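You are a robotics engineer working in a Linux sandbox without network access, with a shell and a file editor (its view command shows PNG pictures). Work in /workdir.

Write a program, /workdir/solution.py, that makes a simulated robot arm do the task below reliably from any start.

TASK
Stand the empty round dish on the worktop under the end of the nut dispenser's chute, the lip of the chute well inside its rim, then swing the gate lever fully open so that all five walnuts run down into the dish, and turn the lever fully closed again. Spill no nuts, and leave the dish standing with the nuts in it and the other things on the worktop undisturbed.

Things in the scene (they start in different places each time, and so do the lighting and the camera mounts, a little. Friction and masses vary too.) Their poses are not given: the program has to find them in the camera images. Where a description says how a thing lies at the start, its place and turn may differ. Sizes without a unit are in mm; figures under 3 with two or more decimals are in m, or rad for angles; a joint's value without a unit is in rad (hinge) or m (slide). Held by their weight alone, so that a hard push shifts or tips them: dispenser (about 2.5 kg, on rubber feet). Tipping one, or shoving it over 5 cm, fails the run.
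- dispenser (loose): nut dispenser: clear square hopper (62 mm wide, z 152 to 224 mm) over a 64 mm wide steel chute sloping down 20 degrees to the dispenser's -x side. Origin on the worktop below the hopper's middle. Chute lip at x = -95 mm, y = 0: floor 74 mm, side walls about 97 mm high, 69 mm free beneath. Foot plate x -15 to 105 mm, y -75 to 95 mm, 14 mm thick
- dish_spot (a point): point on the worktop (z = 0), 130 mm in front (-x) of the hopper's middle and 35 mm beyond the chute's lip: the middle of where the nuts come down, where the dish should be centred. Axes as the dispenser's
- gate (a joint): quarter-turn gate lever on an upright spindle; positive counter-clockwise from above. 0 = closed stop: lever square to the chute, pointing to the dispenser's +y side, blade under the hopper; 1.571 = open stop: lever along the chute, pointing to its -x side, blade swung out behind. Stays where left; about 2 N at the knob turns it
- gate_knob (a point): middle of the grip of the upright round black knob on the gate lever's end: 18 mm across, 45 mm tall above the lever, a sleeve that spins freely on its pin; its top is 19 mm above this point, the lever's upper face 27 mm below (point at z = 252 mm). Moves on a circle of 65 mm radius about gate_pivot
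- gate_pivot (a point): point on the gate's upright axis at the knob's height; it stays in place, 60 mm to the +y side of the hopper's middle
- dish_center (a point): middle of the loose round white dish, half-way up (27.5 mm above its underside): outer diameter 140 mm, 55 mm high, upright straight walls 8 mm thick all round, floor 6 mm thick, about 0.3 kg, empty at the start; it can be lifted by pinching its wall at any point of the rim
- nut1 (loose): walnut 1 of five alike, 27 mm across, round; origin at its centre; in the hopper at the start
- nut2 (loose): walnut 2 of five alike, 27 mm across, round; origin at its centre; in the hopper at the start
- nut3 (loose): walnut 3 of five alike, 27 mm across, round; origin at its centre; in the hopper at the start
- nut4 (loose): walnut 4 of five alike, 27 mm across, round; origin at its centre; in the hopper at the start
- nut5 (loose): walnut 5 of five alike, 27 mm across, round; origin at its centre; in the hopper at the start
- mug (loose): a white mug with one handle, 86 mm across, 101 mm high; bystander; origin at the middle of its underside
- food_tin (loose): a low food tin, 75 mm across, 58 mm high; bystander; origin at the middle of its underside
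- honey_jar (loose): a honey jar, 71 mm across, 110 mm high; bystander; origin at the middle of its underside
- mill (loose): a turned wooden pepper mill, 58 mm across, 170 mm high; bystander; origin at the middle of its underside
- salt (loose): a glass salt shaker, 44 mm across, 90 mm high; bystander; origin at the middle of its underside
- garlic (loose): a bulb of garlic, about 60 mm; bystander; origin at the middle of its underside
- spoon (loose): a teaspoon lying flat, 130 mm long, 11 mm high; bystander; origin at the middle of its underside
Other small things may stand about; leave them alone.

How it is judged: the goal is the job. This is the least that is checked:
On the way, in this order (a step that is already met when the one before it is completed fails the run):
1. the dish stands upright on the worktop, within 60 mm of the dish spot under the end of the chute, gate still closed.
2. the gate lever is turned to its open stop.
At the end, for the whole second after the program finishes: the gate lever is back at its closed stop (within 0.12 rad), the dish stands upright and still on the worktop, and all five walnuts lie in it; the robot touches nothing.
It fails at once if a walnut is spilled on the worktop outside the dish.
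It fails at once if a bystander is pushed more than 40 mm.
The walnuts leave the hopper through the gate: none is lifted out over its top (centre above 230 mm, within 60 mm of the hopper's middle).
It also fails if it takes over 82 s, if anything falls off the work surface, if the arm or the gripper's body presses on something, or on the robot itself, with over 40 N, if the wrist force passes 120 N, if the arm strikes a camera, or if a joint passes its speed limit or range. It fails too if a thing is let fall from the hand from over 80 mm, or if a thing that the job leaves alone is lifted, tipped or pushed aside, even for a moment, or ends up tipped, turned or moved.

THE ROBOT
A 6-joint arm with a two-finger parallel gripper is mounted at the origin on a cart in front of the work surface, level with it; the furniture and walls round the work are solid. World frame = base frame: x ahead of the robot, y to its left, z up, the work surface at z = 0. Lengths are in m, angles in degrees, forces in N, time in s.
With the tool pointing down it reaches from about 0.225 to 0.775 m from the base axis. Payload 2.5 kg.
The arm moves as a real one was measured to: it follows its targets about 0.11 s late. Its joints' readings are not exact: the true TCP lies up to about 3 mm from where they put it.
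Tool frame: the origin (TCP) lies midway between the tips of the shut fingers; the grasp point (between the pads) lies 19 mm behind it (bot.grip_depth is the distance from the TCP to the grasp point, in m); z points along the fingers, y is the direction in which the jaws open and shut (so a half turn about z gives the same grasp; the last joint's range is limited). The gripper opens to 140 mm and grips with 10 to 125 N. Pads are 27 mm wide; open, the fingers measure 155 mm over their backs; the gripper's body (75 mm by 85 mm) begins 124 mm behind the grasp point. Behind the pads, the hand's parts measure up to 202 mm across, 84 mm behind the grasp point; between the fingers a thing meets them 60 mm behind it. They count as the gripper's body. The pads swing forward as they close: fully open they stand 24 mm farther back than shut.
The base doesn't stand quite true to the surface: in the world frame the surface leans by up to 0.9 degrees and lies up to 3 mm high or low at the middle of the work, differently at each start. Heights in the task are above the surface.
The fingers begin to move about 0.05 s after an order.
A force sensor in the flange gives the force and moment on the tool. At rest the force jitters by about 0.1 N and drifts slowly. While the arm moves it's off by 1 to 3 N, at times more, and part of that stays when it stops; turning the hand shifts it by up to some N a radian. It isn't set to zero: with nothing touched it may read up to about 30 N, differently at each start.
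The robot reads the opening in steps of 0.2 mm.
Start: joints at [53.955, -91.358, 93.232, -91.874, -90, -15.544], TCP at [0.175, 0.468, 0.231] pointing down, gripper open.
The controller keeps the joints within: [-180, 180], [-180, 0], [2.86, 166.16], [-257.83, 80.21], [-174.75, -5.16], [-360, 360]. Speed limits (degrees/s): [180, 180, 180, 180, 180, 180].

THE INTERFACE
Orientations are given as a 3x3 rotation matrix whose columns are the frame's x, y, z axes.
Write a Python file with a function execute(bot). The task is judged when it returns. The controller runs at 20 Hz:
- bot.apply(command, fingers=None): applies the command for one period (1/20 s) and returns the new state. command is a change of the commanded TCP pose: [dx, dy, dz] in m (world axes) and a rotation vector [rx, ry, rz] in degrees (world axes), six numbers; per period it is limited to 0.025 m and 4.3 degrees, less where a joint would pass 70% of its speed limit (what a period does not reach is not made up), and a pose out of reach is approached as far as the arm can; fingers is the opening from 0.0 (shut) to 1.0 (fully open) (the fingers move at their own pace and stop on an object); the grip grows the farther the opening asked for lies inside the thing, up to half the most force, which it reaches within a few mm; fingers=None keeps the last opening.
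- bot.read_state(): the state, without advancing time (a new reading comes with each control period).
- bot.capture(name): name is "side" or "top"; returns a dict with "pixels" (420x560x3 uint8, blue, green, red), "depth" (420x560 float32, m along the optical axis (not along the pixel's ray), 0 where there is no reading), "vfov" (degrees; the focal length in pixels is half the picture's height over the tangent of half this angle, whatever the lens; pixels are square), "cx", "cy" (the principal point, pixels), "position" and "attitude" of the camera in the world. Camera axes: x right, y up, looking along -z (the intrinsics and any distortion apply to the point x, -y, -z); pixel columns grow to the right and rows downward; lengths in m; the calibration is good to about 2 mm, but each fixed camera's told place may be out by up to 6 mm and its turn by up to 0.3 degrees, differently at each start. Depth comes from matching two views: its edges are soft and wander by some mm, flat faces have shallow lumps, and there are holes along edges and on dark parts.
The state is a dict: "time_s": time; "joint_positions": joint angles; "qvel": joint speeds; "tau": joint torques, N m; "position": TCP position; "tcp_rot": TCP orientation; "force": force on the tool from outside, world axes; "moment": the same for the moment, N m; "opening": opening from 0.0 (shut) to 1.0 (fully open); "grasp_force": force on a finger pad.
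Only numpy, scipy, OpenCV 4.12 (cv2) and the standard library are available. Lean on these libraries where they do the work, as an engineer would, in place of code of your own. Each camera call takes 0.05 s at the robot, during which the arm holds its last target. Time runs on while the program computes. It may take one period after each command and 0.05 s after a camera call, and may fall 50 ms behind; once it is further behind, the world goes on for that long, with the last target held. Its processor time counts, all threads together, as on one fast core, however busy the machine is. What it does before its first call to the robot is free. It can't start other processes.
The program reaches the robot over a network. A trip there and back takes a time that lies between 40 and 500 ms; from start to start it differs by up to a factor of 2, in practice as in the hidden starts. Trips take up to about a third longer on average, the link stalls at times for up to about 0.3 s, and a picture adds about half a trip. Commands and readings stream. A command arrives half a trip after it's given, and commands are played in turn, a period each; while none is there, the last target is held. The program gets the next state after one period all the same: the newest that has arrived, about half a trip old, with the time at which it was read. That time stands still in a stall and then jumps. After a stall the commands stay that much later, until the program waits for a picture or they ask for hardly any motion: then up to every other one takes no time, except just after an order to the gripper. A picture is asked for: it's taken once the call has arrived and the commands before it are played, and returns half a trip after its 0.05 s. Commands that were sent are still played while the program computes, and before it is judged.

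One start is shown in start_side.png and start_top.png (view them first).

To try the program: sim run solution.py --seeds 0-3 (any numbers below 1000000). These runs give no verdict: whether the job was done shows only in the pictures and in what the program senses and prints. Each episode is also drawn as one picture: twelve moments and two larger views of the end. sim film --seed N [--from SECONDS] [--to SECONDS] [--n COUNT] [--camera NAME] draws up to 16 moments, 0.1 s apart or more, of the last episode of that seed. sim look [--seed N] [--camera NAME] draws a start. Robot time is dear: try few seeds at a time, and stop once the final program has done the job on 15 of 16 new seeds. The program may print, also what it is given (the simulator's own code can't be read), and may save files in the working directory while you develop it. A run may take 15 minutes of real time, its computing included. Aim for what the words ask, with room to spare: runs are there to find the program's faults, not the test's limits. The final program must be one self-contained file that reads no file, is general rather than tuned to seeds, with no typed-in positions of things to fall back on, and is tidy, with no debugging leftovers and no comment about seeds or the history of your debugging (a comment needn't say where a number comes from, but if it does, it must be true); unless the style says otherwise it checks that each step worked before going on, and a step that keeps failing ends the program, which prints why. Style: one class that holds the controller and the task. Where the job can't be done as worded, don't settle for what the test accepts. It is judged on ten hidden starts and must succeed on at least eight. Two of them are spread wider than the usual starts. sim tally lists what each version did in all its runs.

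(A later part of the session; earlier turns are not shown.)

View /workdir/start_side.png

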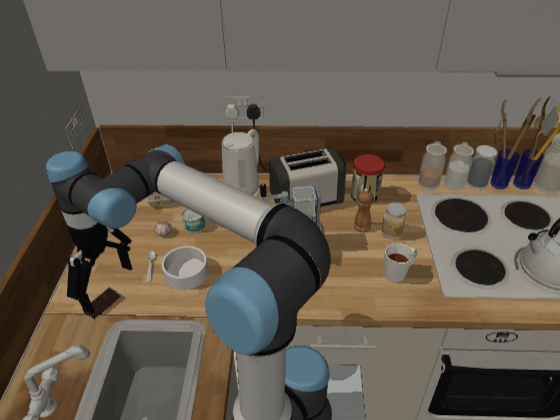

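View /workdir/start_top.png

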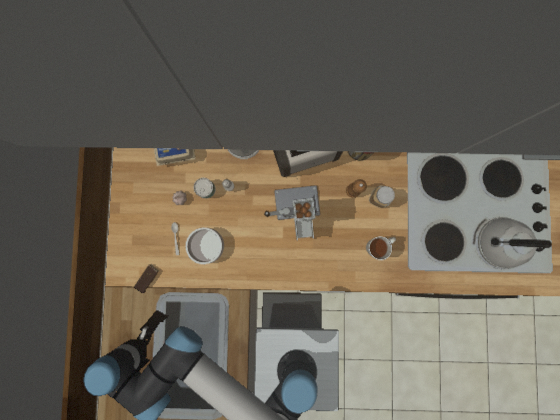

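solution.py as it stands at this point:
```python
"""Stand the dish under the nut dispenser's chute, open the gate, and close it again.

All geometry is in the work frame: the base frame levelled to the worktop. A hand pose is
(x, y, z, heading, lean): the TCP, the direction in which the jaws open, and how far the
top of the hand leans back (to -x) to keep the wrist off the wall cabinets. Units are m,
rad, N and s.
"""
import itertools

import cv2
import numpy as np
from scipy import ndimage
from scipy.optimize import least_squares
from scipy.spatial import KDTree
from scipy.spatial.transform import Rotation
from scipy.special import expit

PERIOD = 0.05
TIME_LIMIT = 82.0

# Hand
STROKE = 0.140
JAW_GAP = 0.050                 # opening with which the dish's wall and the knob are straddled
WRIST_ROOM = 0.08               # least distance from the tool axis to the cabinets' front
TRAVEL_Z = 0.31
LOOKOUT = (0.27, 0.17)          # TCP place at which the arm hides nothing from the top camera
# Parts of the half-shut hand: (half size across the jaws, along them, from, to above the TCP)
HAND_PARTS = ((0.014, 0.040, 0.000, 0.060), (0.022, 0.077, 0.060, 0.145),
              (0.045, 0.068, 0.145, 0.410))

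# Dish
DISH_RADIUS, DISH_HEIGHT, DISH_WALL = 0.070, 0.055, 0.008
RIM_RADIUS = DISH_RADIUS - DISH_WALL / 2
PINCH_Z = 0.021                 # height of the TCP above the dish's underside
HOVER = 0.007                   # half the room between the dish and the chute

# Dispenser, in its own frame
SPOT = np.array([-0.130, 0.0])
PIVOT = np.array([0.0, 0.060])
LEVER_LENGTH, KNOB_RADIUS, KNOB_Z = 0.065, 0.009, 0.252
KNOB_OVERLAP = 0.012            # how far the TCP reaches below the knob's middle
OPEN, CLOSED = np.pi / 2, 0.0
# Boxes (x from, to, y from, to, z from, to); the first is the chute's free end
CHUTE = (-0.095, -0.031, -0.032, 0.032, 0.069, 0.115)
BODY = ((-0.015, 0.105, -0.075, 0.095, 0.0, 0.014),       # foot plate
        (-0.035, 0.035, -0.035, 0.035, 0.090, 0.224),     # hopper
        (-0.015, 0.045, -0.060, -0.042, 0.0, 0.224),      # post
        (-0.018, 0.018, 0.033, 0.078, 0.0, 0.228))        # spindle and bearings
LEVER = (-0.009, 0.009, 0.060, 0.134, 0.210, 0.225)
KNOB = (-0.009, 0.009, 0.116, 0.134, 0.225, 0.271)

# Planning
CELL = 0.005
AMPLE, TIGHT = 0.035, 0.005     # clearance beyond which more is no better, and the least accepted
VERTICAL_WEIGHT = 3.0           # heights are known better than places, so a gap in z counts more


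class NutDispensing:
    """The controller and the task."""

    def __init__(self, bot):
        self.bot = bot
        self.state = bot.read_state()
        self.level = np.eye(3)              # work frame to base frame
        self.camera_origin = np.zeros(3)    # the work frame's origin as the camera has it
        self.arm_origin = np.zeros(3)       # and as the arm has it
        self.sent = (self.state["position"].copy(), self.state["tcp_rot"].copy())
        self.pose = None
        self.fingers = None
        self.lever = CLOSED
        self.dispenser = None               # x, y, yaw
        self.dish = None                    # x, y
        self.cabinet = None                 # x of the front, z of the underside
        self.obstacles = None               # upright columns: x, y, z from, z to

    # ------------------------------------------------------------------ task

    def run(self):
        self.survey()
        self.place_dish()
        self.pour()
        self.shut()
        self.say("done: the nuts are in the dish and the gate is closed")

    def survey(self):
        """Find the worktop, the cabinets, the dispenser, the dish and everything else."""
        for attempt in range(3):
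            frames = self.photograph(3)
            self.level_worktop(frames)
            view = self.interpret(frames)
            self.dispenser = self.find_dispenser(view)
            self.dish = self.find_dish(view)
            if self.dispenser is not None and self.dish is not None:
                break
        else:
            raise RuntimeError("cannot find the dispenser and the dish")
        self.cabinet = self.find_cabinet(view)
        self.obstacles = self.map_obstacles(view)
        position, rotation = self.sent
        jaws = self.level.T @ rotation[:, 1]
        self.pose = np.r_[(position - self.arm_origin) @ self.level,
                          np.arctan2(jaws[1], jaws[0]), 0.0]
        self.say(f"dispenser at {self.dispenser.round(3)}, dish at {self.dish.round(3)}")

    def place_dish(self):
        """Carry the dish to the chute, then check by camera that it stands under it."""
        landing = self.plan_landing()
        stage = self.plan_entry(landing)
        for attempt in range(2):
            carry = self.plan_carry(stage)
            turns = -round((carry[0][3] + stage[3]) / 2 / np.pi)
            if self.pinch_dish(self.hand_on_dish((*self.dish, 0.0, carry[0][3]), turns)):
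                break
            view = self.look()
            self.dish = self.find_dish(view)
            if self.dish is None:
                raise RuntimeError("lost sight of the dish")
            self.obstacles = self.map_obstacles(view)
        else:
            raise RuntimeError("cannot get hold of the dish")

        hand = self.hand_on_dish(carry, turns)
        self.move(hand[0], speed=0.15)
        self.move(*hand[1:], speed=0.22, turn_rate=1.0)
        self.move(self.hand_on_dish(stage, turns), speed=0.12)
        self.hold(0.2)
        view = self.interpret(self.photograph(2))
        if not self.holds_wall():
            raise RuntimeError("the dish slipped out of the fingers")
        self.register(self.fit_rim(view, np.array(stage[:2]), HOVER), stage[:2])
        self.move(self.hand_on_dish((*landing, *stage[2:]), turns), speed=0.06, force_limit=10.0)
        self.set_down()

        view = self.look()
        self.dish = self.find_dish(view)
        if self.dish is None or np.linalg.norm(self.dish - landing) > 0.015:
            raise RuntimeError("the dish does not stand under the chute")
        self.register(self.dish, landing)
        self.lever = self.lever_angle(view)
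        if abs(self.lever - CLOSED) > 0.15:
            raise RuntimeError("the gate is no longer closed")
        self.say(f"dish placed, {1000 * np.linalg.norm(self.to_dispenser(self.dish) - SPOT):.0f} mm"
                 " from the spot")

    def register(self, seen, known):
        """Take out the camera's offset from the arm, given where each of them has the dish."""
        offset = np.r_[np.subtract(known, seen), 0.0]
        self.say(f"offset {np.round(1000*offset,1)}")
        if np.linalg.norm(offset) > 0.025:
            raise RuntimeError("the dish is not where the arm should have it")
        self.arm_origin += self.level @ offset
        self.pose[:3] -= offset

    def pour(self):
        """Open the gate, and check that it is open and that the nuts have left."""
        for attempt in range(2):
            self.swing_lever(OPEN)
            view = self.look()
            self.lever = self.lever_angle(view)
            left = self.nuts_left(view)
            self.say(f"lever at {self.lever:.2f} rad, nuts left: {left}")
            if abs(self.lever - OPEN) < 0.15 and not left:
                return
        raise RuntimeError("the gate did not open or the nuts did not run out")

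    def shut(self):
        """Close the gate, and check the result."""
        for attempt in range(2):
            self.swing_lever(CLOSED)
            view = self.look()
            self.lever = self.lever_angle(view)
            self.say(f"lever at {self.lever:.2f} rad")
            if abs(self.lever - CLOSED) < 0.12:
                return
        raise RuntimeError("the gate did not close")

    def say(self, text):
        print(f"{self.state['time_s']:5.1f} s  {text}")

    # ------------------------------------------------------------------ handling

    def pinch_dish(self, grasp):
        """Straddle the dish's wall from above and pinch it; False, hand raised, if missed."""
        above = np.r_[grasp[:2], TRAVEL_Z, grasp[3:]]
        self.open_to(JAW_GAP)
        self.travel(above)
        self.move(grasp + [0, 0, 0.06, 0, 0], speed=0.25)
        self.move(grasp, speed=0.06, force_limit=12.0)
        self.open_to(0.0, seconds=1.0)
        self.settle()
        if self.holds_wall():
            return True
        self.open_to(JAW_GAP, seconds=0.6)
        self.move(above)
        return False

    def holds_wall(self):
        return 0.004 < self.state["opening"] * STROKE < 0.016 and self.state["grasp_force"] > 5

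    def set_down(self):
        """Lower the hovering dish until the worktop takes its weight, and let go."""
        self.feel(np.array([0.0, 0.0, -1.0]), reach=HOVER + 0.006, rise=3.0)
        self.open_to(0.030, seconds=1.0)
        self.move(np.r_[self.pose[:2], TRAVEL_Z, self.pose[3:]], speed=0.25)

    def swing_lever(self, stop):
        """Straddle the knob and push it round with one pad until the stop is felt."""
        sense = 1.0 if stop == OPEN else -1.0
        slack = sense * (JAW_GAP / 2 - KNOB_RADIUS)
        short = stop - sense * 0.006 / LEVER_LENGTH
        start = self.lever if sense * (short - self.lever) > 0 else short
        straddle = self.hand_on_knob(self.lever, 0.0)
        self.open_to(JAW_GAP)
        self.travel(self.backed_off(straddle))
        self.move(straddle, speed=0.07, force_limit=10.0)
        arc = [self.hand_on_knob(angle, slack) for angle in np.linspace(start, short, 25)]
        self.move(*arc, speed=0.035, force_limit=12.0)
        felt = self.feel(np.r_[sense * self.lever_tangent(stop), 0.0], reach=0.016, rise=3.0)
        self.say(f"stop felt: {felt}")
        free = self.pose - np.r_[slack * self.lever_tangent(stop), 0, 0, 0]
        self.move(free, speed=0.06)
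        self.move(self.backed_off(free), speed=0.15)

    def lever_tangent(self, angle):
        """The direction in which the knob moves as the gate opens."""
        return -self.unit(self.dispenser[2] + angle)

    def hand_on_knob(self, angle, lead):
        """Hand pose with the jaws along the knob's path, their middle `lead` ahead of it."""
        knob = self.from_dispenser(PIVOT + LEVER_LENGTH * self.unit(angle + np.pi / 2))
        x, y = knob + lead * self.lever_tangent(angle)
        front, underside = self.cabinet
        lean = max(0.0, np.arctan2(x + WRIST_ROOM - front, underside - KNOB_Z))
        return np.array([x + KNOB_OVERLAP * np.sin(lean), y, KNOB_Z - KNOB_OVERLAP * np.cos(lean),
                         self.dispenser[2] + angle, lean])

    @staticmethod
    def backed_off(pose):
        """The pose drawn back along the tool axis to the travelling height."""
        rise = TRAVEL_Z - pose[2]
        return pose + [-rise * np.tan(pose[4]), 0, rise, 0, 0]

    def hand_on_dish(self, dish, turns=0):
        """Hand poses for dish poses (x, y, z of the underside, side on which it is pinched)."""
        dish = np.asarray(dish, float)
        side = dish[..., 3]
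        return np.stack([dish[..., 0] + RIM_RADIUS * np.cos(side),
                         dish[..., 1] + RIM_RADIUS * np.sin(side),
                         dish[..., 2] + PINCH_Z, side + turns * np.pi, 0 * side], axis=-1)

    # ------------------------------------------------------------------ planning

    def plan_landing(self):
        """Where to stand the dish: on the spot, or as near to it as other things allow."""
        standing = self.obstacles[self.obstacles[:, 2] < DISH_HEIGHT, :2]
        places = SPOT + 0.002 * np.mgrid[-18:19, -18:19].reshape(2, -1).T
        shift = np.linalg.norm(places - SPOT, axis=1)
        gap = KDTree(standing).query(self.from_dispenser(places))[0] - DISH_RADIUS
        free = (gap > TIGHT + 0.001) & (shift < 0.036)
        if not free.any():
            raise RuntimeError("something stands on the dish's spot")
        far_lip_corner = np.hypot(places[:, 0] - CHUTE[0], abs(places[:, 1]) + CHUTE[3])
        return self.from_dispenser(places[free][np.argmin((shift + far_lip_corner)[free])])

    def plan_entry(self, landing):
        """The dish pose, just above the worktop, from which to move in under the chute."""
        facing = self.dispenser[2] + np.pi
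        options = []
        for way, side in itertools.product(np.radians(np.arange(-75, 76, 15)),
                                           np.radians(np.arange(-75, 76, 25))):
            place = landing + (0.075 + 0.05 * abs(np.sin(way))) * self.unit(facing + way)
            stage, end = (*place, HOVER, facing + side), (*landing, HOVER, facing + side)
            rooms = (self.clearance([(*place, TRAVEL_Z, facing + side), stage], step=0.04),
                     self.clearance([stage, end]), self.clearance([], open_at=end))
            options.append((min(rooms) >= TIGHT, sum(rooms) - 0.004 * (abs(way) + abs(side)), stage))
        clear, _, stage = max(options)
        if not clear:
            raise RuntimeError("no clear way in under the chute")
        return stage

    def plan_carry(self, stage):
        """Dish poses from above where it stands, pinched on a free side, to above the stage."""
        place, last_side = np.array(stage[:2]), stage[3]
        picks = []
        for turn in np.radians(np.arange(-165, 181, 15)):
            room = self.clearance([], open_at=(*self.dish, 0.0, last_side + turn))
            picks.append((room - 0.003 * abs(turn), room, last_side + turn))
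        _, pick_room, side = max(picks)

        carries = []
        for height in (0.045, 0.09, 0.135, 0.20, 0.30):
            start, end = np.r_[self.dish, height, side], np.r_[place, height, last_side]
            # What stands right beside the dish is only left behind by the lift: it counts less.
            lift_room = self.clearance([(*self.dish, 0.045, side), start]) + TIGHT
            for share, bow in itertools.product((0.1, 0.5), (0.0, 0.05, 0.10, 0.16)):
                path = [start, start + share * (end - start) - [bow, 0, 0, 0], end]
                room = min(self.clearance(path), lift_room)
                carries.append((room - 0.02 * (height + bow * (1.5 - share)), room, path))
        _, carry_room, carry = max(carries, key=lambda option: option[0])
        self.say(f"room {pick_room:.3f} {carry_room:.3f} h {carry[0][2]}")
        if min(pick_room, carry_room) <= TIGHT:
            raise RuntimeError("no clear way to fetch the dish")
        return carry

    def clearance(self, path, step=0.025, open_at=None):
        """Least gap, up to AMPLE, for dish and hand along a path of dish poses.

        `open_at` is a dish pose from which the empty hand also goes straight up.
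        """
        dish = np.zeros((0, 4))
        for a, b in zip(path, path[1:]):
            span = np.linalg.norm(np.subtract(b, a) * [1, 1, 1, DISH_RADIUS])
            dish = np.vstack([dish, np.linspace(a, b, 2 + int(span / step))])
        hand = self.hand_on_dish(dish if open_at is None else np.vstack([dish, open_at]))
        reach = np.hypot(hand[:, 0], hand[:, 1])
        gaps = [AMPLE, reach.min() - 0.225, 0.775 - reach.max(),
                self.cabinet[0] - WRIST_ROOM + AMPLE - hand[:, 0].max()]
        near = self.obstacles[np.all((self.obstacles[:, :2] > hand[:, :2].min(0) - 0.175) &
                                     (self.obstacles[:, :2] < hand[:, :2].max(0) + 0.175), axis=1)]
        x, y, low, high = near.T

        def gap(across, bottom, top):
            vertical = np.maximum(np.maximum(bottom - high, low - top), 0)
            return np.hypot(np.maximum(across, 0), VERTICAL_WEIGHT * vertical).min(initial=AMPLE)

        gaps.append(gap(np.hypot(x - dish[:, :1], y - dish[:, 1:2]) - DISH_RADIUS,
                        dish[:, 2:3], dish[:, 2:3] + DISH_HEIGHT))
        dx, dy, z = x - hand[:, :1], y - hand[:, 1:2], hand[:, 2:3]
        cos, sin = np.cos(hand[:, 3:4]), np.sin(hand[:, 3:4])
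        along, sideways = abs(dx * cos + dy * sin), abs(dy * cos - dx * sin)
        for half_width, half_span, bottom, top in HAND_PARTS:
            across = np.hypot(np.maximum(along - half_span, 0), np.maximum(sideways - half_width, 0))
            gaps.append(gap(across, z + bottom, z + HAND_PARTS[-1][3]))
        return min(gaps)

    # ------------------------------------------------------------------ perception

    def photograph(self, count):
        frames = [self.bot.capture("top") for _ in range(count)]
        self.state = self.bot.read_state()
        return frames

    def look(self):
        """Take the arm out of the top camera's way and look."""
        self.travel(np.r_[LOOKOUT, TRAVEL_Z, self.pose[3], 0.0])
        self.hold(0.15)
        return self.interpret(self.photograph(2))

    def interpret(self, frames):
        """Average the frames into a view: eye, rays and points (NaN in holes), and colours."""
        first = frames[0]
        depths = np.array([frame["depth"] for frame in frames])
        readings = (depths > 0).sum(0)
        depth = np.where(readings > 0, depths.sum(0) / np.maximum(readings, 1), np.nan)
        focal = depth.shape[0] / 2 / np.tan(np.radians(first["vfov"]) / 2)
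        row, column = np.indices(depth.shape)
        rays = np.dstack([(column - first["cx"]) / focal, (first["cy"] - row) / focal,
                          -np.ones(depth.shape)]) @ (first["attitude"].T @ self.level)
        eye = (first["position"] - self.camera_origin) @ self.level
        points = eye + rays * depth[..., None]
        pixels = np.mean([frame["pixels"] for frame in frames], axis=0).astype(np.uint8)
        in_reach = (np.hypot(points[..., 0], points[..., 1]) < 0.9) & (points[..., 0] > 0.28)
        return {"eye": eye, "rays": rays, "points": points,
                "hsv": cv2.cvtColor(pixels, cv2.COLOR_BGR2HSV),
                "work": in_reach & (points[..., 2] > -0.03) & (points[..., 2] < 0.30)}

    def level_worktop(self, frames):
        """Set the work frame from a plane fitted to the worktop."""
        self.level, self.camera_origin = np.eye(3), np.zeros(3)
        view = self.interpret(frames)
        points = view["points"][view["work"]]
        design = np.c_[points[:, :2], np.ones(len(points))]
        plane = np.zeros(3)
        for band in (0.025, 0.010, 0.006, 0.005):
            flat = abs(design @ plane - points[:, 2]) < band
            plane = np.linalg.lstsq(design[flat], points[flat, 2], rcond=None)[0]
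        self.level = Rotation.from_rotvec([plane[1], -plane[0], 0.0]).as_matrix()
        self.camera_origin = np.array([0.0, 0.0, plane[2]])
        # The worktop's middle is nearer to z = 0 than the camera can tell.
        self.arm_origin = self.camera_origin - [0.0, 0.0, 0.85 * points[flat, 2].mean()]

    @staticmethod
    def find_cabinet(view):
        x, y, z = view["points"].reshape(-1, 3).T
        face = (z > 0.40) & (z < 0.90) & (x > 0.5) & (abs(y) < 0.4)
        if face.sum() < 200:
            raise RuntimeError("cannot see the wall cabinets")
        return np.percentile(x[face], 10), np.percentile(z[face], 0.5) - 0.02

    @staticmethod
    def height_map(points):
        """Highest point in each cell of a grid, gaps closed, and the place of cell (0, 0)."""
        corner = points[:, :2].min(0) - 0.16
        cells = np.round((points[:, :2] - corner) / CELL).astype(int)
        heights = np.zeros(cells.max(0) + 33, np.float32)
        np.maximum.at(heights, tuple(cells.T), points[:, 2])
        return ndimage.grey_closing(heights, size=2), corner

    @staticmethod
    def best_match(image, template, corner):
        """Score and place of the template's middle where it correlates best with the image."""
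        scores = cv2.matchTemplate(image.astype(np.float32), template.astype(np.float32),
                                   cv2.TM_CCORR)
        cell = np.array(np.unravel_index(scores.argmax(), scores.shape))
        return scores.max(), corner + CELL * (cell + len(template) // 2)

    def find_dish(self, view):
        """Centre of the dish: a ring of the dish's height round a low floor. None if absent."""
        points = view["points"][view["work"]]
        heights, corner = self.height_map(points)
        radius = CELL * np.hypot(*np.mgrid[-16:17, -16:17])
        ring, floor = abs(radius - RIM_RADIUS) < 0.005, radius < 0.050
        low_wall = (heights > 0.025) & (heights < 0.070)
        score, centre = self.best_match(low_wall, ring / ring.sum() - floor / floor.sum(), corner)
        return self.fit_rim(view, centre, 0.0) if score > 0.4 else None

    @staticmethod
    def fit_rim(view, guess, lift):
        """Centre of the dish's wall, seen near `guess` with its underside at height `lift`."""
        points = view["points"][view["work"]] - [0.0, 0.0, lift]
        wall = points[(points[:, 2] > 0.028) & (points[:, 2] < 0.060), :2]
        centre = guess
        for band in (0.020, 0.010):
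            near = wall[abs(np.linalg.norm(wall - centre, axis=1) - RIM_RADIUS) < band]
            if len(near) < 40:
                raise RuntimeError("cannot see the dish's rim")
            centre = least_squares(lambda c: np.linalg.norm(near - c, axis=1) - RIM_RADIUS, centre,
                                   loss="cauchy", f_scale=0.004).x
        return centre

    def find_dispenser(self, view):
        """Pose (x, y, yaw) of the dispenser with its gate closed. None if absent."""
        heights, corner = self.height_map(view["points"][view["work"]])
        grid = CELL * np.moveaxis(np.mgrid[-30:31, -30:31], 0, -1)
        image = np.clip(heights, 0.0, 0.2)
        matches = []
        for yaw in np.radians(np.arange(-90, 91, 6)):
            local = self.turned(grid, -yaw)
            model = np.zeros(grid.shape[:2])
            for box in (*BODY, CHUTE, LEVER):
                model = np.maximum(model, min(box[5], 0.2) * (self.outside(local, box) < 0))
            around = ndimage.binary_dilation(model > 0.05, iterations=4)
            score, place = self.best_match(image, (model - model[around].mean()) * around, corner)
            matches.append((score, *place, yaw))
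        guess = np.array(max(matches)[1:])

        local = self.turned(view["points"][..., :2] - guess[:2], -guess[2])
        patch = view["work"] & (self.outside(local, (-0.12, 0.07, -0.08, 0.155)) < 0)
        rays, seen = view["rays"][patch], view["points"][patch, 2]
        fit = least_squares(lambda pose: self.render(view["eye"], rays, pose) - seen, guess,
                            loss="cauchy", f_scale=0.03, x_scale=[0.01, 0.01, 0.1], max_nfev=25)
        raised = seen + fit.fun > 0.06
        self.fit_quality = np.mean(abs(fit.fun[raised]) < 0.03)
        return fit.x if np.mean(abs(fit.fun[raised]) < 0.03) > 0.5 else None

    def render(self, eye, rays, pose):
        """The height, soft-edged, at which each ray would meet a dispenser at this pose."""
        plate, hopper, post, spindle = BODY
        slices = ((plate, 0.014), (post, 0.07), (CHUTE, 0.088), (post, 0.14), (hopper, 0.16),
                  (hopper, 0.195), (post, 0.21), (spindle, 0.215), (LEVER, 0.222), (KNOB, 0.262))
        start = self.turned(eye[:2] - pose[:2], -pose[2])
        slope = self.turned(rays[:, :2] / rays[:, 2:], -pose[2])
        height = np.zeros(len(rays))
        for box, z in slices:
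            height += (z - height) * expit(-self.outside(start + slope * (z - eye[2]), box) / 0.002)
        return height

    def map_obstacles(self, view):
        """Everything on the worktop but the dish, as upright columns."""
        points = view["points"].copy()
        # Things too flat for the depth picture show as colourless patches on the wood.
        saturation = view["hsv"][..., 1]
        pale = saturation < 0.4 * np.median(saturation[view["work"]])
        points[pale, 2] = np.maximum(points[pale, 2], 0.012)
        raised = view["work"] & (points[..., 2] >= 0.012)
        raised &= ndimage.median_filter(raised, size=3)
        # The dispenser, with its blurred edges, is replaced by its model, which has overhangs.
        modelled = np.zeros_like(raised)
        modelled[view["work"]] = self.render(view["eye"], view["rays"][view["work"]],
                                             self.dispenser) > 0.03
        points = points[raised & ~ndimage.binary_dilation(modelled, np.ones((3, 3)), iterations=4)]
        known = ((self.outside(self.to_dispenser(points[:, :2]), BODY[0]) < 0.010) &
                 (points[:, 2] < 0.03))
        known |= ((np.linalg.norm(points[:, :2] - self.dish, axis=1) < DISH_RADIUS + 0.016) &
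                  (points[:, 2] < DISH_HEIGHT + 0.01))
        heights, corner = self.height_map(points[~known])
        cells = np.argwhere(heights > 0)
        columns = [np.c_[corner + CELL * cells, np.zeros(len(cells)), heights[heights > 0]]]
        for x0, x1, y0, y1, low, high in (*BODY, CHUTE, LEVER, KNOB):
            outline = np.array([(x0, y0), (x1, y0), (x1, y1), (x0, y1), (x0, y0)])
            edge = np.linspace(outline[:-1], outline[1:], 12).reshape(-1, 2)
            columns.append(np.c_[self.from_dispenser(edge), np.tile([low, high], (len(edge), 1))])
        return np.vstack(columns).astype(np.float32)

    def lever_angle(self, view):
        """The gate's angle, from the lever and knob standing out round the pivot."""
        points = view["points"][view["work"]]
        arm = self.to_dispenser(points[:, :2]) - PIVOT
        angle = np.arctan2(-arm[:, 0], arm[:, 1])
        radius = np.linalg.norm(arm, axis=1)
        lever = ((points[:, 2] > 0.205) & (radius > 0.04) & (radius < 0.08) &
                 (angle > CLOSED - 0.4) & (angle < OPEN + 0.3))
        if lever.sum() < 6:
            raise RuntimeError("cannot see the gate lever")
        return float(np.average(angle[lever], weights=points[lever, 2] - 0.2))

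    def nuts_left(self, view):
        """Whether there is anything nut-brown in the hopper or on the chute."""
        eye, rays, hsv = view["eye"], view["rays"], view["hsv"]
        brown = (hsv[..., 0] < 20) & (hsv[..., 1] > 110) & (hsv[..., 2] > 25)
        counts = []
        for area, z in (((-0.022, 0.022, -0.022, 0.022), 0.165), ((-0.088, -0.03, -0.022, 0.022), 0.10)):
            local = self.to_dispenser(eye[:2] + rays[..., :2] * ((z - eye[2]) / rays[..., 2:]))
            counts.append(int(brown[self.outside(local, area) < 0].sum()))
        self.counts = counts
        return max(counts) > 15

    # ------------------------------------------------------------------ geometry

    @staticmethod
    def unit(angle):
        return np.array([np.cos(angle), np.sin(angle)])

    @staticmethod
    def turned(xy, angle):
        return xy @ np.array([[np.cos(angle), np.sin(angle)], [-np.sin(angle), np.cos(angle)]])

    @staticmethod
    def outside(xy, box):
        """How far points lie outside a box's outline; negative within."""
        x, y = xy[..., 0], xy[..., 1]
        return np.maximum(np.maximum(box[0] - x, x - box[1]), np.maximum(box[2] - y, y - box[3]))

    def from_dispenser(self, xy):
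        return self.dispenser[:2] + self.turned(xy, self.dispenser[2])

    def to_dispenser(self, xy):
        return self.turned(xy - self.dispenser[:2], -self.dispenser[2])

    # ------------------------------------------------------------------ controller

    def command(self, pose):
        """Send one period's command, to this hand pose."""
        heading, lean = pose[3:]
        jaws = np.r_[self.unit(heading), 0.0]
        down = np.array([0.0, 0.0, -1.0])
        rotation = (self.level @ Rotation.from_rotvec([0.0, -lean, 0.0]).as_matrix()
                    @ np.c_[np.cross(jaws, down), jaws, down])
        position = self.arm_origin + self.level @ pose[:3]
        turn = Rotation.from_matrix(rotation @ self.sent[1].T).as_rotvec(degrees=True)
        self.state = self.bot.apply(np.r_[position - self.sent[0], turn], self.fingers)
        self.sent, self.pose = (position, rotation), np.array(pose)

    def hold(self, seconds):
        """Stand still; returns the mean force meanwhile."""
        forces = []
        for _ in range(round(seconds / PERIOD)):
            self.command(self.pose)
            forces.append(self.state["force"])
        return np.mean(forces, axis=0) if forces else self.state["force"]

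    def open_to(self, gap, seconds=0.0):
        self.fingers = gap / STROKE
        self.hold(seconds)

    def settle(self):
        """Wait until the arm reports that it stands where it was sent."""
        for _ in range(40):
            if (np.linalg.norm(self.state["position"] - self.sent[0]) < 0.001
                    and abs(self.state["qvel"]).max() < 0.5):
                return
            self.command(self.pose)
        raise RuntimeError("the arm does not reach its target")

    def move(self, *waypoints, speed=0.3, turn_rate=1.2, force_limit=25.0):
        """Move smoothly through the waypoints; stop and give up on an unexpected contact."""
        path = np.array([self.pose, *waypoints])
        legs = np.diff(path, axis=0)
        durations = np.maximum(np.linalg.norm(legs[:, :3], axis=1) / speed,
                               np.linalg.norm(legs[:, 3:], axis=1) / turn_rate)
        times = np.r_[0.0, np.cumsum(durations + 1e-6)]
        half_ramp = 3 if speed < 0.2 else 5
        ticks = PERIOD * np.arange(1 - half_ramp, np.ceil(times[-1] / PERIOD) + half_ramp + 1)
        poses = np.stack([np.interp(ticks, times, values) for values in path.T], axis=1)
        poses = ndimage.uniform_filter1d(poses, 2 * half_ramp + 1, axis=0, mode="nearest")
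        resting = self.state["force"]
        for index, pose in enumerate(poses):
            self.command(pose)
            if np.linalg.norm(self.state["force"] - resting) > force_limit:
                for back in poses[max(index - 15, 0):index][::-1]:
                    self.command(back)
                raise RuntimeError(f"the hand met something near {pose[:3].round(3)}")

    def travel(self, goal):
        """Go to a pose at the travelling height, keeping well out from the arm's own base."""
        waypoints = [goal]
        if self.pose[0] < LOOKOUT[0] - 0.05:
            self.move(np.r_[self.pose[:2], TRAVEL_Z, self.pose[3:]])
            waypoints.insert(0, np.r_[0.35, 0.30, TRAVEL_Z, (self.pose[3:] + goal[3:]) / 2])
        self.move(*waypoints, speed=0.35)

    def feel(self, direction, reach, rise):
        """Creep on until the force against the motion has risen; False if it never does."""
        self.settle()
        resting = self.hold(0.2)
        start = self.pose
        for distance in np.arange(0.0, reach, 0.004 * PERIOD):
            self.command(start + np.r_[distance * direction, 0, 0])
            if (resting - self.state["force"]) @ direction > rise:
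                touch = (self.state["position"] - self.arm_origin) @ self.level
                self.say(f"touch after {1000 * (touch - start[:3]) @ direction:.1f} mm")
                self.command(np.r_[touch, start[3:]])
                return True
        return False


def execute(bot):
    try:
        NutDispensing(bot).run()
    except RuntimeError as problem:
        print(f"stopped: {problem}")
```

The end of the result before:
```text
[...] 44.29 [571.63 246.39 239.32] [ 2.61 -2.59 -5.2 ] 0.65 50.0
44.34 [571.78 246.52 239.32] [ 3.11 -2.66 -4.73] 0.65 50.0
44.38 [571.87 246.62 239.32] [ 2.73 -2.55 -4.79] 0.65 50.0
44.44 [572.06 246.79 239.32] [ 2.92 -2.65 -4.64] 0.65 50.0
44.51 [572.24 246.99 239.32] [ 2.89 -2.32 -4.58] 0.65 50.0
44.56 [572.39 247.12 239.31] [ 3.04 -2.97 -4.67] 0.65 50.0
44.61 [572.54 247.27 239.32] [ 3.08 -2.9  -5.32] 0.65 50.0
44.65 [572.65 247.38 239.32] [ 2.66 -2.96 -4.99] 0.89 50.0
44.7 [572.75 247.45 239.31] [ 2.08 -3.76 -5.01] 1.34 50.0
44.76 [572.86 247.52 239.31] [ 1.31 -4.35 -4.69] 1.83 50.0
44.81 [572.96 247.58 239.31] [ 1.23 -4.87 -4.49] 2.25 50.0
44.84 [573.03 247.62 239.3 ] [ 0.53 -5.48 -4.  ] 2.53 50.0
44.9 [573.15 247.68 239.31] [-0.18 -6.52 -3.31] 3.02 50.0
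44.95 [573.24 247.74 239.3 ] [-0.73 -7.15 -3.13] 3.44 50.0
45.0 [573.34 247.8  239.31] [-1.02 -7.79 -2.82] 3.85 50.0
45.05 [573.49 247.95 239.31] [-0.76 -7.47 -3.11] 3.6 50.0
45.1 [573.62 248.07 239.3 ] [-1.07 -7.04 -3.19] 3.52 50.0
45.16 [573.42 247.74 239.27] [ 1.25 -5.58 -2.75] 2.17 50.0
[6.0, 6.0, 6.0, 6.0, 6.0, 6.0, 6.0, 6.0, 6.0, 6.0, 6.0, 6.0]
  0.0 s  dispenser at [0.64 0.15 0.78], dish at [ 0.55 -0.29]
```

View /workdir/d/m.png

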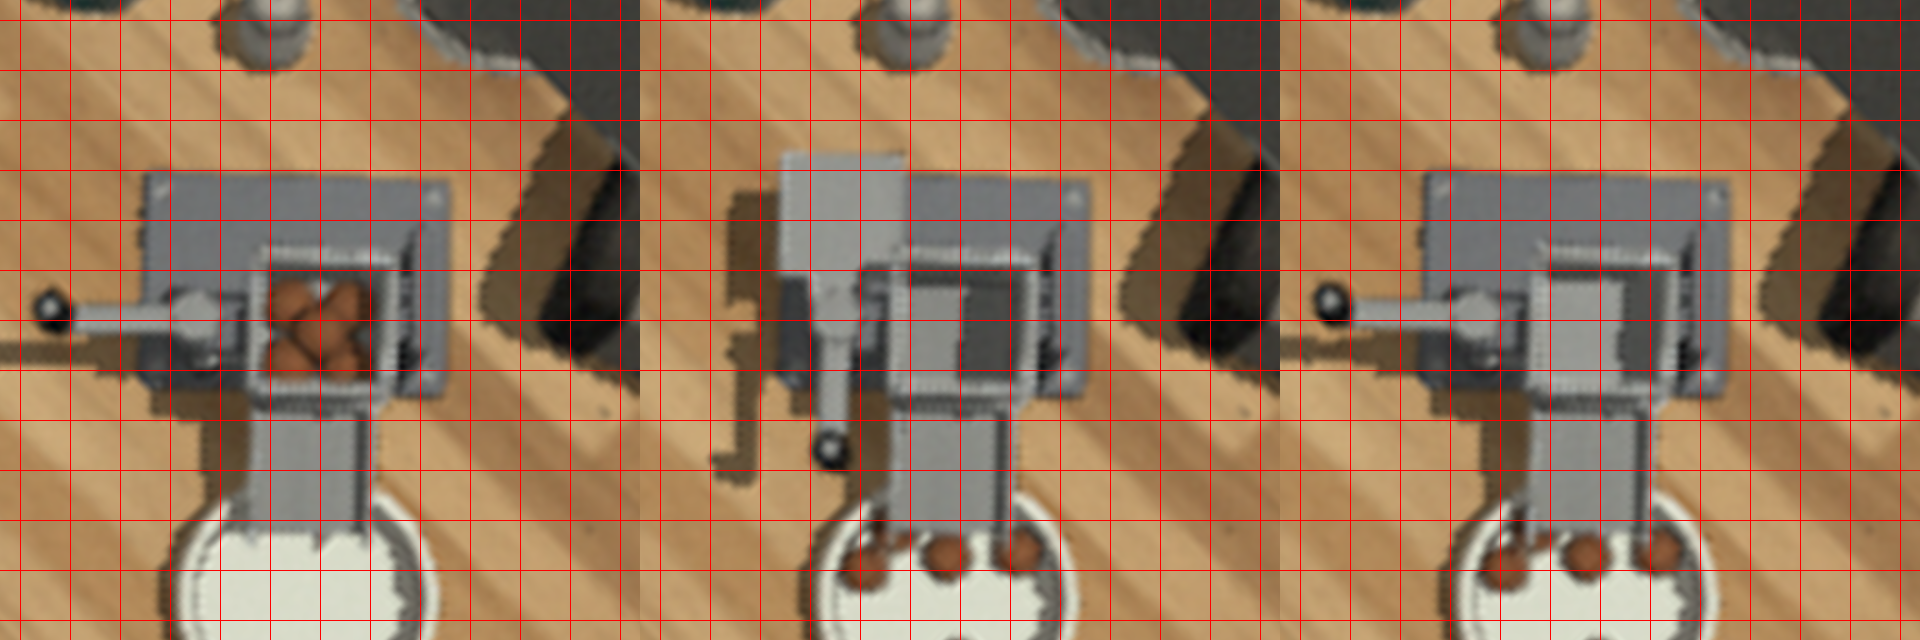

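```bash
cd /workdir; cat > ed.py <<'E'
s=open('solution.py').read()
def rep(a,b):
    global s
    assert s.count(a)==1,a
    s=s.replace(a,b)
def between(a,b,new):
    global s
    i=s.index(a);j=s.index(b,i); s=s[:i]+new+s[j:]
def save(): open('solution.py','w').write(s)
E
python3 - <<'E'
exec(open('ed.py').read())
rep("TIME_LIMIT = 82.0\n","")
rep("OPEN, CLOSED = np.pi / 2, 0.0\n","OPEN, CLOSED = np.pi / 2, 0.0\nSTOP_FORCE = 2.2                # pad reading at a stop; turning the lever reads about 1\n")
rep("TRAVEL_Z = 0.31\n","TRAVEL_Z = 0.31\nCREEP_SPEED = 0.0035\nFORCE_DRIFT = 12.0              # allowance per radian for the wrist sensor's shift as the hand turns\n")
rep("        self.lever = CLOSED\n","")
rep("        self.dish = None                    # x, y\n","        self.lever = CLOSED                 # the gate's angle\n        self.dish = None                    # x, y\n")
rep('''        self.say("done: the nuts are in the dish and the gate is closed")''','''        self.say("done: hopper and chute are empty, nuts lie in the dish, the gate is closed")''')
rep('''        self.register(self.fit_rim(view, np.array(stage[:2]), HOVER), stage[:2])
''','''        seen = self.fit_rim(view, np.array(stage[:2]), HOVER)
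        if seen is not None:
            self.register(seen, stage[:2])
''')
rep("np.linalg.norm(self.dish - landing) > 0.015","np.linalg.norm(self.dish - landing) > 0.02")
rep("if abs(self.lever - CLOSED) > 0.15:","if abs(self.lever - CLOSED) > 0.2:")
between("    def pour","    def say",'''    def pour(self):
        """Open the gate, and check that it is open and that the nuts have left."""
        angles = [OPEN]
        for attempt in range(2):
            self.swing_lever(angles)
            view = self.look()
            self.lever = self.lever_angle(view)
            stuck = self.nuts_left(view)
            self.say(f"lever at {self.lever:.2f} rad, {'some' if stuck else 'no'} nuts left")
            if abs(self.lever - OPEN) < 0.15 and not stuck:
                return
            # Working the blade to and fro shakes wedged nuts loose.
            angles = [OPEN / 2, OPEN] if stuck and self.lever > 1.0 else [OPEN]
        raise RuntimeError("the nuts do not run out" if stuck else "the gate does not open")

    def shut(self):
        """Close the gate, and check it and the dish."""
        for attempt in range(2):
            self.swing_lever([CLOSED])
            view = self.look()
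            self.lever = self.lever_angle(view)
            self.say(f"lever at {self.lever:.2f} rad")
            if abs(self.lever - CLOSED) < 0.10:
                break
        else:
            raise RuntimeError("the gate does not close")
        floor = np.linalg.norm(self.meet(view, 0.02) - self.dish, axis=-1) < DISH_RADIUS - 0.015
        if self.fit_rim(view, self.dish, 0.0) is None or view["brown"][floor].sum() < NUT_PIXELS:
            raise RuntimeError("cannot see the dish standing with nuts in it")

''')
between("    def set_down","    def lever_tangent",'''    def set_down(self):
        """Lower the hovering dish until the worktop takes its weight, and let go."""
        if not self.feel(np.array([0.0, 0.0, -1.0]), reach=HOVER + 0.012, rise=3.0):
            raise RuntimeError("cannot feel the worktop under the dish")
        self.open_to(0.030, seconds=1.0)
        self.move(np.r_[self.pose[:2], TRAVEL_Z, self.pose[3:]], speed=0.25)

    def swing_lever(self, angles):
        """Straddle the knob and push it to each angle in turn; the last is a stop, found by feel.

        The knob is never clamped: one flat pad pushes it, so that it can roll along the pad and
        an error in the arc does not drag the dispenser.
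        """
        straddle = self.hand_on_knob(self.lever, 0.0)
        self.open_to(JAW_GAP)
        self.travel(self.backed_off(straddle))
        self.move(straddle, speed=0.07, force_limit=10.0)
        start = self.lever
        for goal in angles:
            sense = 1.0 if goal == OPEN else -1.0
            lead = sense * (JAW_GAP / 2 - KNOB_RADIUS)
            short = goal - sense * 0.007 / LEVER_LENGTH
            start = start if sense * (short - start) > 0 else short
            self.move(*[self.hand_on_knob(angle, lead) for angle in np.linspace(start, short, 25)],
                      speed=0.035, force_limit=15.0)
            start = short
        tangent = np.r_[self.lever_tangent(goal), 0.0]
        if not self.feel(sense * tangent, reach=0.018, rise=4.5, pad_force=STOP_FORCE):
            self.say("no stop felt")
        free = self.pose - np.r_[lead * tangent, 0, 0]
        self.move(free, speed=0.06)
        self.move(self.backed_off(free), speed=0.15)

''')
between('        return {"eye": eye','    def level_worktop','''        work = in_reach & (points[..., 2] > -0.03) & (points[..., 2] < 0.30)
        hue, saturation, value = cv2.split(cv2.cvtColor(pixels, cv2.COLOR_BGR2HSV))
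        wood = np.median(saturation[work])
        return {"eye": eye, "rays": rays, "points": points, "work": work,
                "pale": np.clip(1.6 - 2.0 * saturation / wood, 0.0, 1.0),
                "brown": (hue < 20) & (saturation > 110) & (value > 25)}

    @staticmethod
    def meet(view, z):
        """Where each pixel's ray meets the level plane at this height."""
        eye, rays = view["eye"], view["rays"]
        return eye[:2] + rays[..., :2] * ((z - eye[2]) / rays[..., 2:])

''')
rep('''"""Average the frames into a view: eye, rays and points (NaN in holes), and colours."""''','''"""Average the frames into a view: the eye and, per pixel, its ray, its point (NaN in a
        hole), whether that is on the worktop in reach, how colourless it is, and if it is brown.
        """''')
rep('''"""Centre of the dish's wall, seen near `guess` with its underside at height `lift`."""''','''"""Centre of the dish seen near `guess`, `lift` above the worktop. None if too hidden."""''')
rep('''            if len(near) < 40:
                raise RuntimeError("cannot see the dish's rim")
''','''            bearings = np.arctan2(*(near - centre).T)
            if np.count_nonzero(np.histogram(bearings, 24, (-np.pi, np.pi))[0] >= 3) < 11:
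                return None
''')
between('        local = self.turned(view["points"][..., :2] - guess','    def map_obstacles','''        local = self.turned(self.meet(view, 0.1) - guess[:2], -guess[2])
        patch = self.outside(local, (-0.12, 0.13, -0.11, 0.17)) < 0
        rays, seen, pale = view["rays"][patch], view["points"][patch, 2], view["pale"][patch]
        measured = view["work"][patch]

        def misfit(pose):
            """Errors in height, and in the outline of the grey steel against the wood."""
            height, cover = self.render(view["eye"], rays, pose[:3], pose[3])
            return np.r_[(height - seen)[measured], 0.05 * (cover - pale)]

        fit = least_squares(misfit, np.r_[guess, CLOSED], loss="cauchy", f_scale=0.03,
                            x_scale=[0.01, 0.01, 0.1, 0.1], max_nfev=25)
        errors = fit.fun[:measured.sum()]
        raised = seen[measured] + errors > 0.06
        self.fit_quality = np.mean(abs(errors[raised]) < 0.03), fit.x[3]
        return fit.x[:3] if raised.any() and np.mean(abs(errors[raised]) < 0.03) > 0.5 else None

    def render(self, eye, rays, pose, lever):
        """How high each ray would meet a dispenser at this pose, and whether; soft-edged."""
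        plate, hopper, post, spindle = BODY
        slices = ((plate, 0.014), (post, 0.07), (CHUTE, 0.088), (post, 0.14), (hopper, 0.16),
                  (hopper, 0.195), (post, 0.21), (spindle, 0.215), (LEVER, 0.222), (KNOB, 0.262))
        start = self.turned(eye[:2] - pose[:2], -pose[2])
        slope = self.turned(rays[:, :2] / rays[:, 2:], -pose[2])
        height, cover = np.zeros((2, len(rays)))
        for box, z in slices:
            xy = start + slope * (z - eye[2])
            if box in (LEVER, KNOB):
                xy = PIVOT + self.turned(xy - PIVOT, -lever)
            hit = expit(-self.outside(xy, box) / 0.002)
            height += (z - height) * hit
            cover = np.maximum(cover, hit)
        return height, cover

''')
rep('''        saturation = view["hsv"][..., 1]
        pale = saturation < 0.4 * np.median(saturation[view["work"]])
''','''        pale = view["pale"] > 0.8
''')
rep("self.dispenser) > 0.03","self.dispenser, self.lever)[0] > 0.03")
between('        eye, rays, hsv = view','    # ------------------------------------------------------------------ geometry','''        def sight_through(z, area):
            return self.outside(self.to_dispenser(self.meet(view, z)), area) < 0

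        inside = (-0.024, 0.024, -0.024, 0.024)
        hopper = sight_through(0.224, inside) & sight_through(0.165, inside)
        chute = sight_through(0.095, (-0.085, -0.030, -0.022, 0.022))
        self.say(f"brown {view['brown'][hopper].sum()} {view['brown'][chute].sum()}")
        return view["brown"][hopper | chute].sum() >= NUT_PIXELS

''')
rep("\n# Planning\n","NUT_PIXELS = 15                 # about a third of a nut in the top picture\n\n# Planning\n")
rep('''        resting = self.state["force"]
        for index, pose in enumerate(poses):
            self.command(pose)
            if np.linalg.norm(self.state["force"] - resting) > force_limit:
''','''        resting, facing = self.state["force"], self.state["tcp_rot"]
        for index, pose in enumerate(poses):
            self.command(pose)
            drift = FORCE_DRIFT * Rotation.from_matrix(self.state["tcp_rot"] @ facing.T).magnitude()
            if np.linalg.norm(self.state["force"] - resting) > force_limit + drift:
''')
between("    def feel","def execute",'''    def feel(self, direction, reach, rise, pad_force=np.inf):
        """Creep on until the wrist force has risen or a pad is pressed; False if neither comes."""
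        self.settle()
        start, resting = self.pose, self.hold(0.25)

        def pressing(force):
            return (resting - force) @ direction > rise or self.state["grasp_force"] > pad_force

        for distance in np.arange(0.0, reach, CREEP_SPEED * PERIOD):
            self.command(start + np.r_[distance * direction, 0, 0])
            if pressing(self.state["force"]):
                touch = (self.state["position"] - self.arm_origin) @ self.level
                if pressing(self.hold(0.15)):
                    self.say(f"touch after {1000 * (touch - start[:3]) @ direction:.1f} mm")
                    self.command(np.r_[touch, start[3:]])
                    return True
        return False


''')
rep("0.004 < self.state","0.003 < self.state")
save()
E
OMP_NUM_THREADS=1 python3 off.py | grep -v -e room -e land
```

View /workdir/d/m.png

```text
  0.0 s  dispenser at [0.638 0.152 0.769], dish at [ 0.549 -0.287]
  0.0 s  brown 142 0
d/cap0.pkl 0.19 0.17 [0.714 0.515] lever -0.005 0 (np.float64(0.7601769911504425), np.float64(-0.0060880322672341525)) h 0.09
  0.0 s  dispenser at [0.596 0.058 0.005], dish at [ 0.53  -0.314]
  0.0 s  brown 135 0
d/cap1.pkl 0.16 0.16 [0.721 0.512] lever 0.019 0 (np.float64(0.7525206232813932), np.float64(-0.0018997171454864206)) h 0.045
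  0.0 s  dispenser at [ 0.638 -0.167 -0.123], dish at [0.625 0.211]
  0.0 s  brown 113 0
d/cap2.pkl 0.16 0.16 [0.718 0.51 ] lever -0.025 0 (np.float64(0.7825688073394496), np.float64(-0.055955789317960476)) h 0.045
  0.0 s  dispenser at [0.553 0.145 0.715], dish at [ 0.528 -0.249]
  0.0 s  brown 147 0
d/cap3.pkl 0.18 0.13 [0.717 0.506] lever -0.01 0 (np.float64(0.7621268656716418), np.float64(-0.013162217797947816)) h 0.045
  0.0 s  dispenser at [ 0.62  -0.115 -0.663], dish at [0.405 0.18 ]
  0.0 s  brown 120 0
d/cap4.pkl 0.16 0.10 [0.71  0.513] lever -0.092 0 (np.float64(0.7528786536758193), np.float64(-0.10128613481631091)) h 0.045
  0.0 s  dispenser at [0.545 0.176 0.334], dish at [ 0.533 -0.269]
  0.0 s  brown 132 0
d/cap5.pkl 0.17 0.14 [0.718 0.515] lever 0.054 0 (np.float64(0.7788191190253045), np.float64(0.05140968375029112)) h 0.045
  0.0 s  dispenser at [ 0.531 -0.137  0.411], dish at [0.601 0.162]
  0.0 s  brown 133 0
d/cap6.pkl 0.15 0.22 [0.716 0.52 ] lever -0.077 0 (np.float64(0.7461468721668177), np.float64(-0.07695401310790402)) h 0.3
  0.0 s  dispenser at [0.543 0.109 0.396], dish at [0.537 0.316]
  0.0 s  brown 148 0
d/cap7.pkl 0.15 0.13 [0.721 0.525] lever 0.035 0 (np.float64(0.7662463627546072), np.float64(0.012760139127448857)) h 0.135
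  0.0 s  dispenser at [ 0.619  0.158 -0.267], dish at [0.404 0.307]
  0.0 s  brown 122 0
d/cap8.pkl 0.19 0.12 [0.721 0.501] lever 0.029 0 (np.float64(0.7495446265938069), np.float64(0.050535669922069246)) h 0.045
  0.0 s  dispenser at [ 0.601 -0.049  0.449], dish at [ 0.617 -0.293]
  0.0 s  brown 131 0
d/cap9.pkl 0.16 0.15 [0.715 0.506] lever 0.038 0 (np.float64(0.699438202247191), np.float64(-0.005289083966434883)) h 0.045
```

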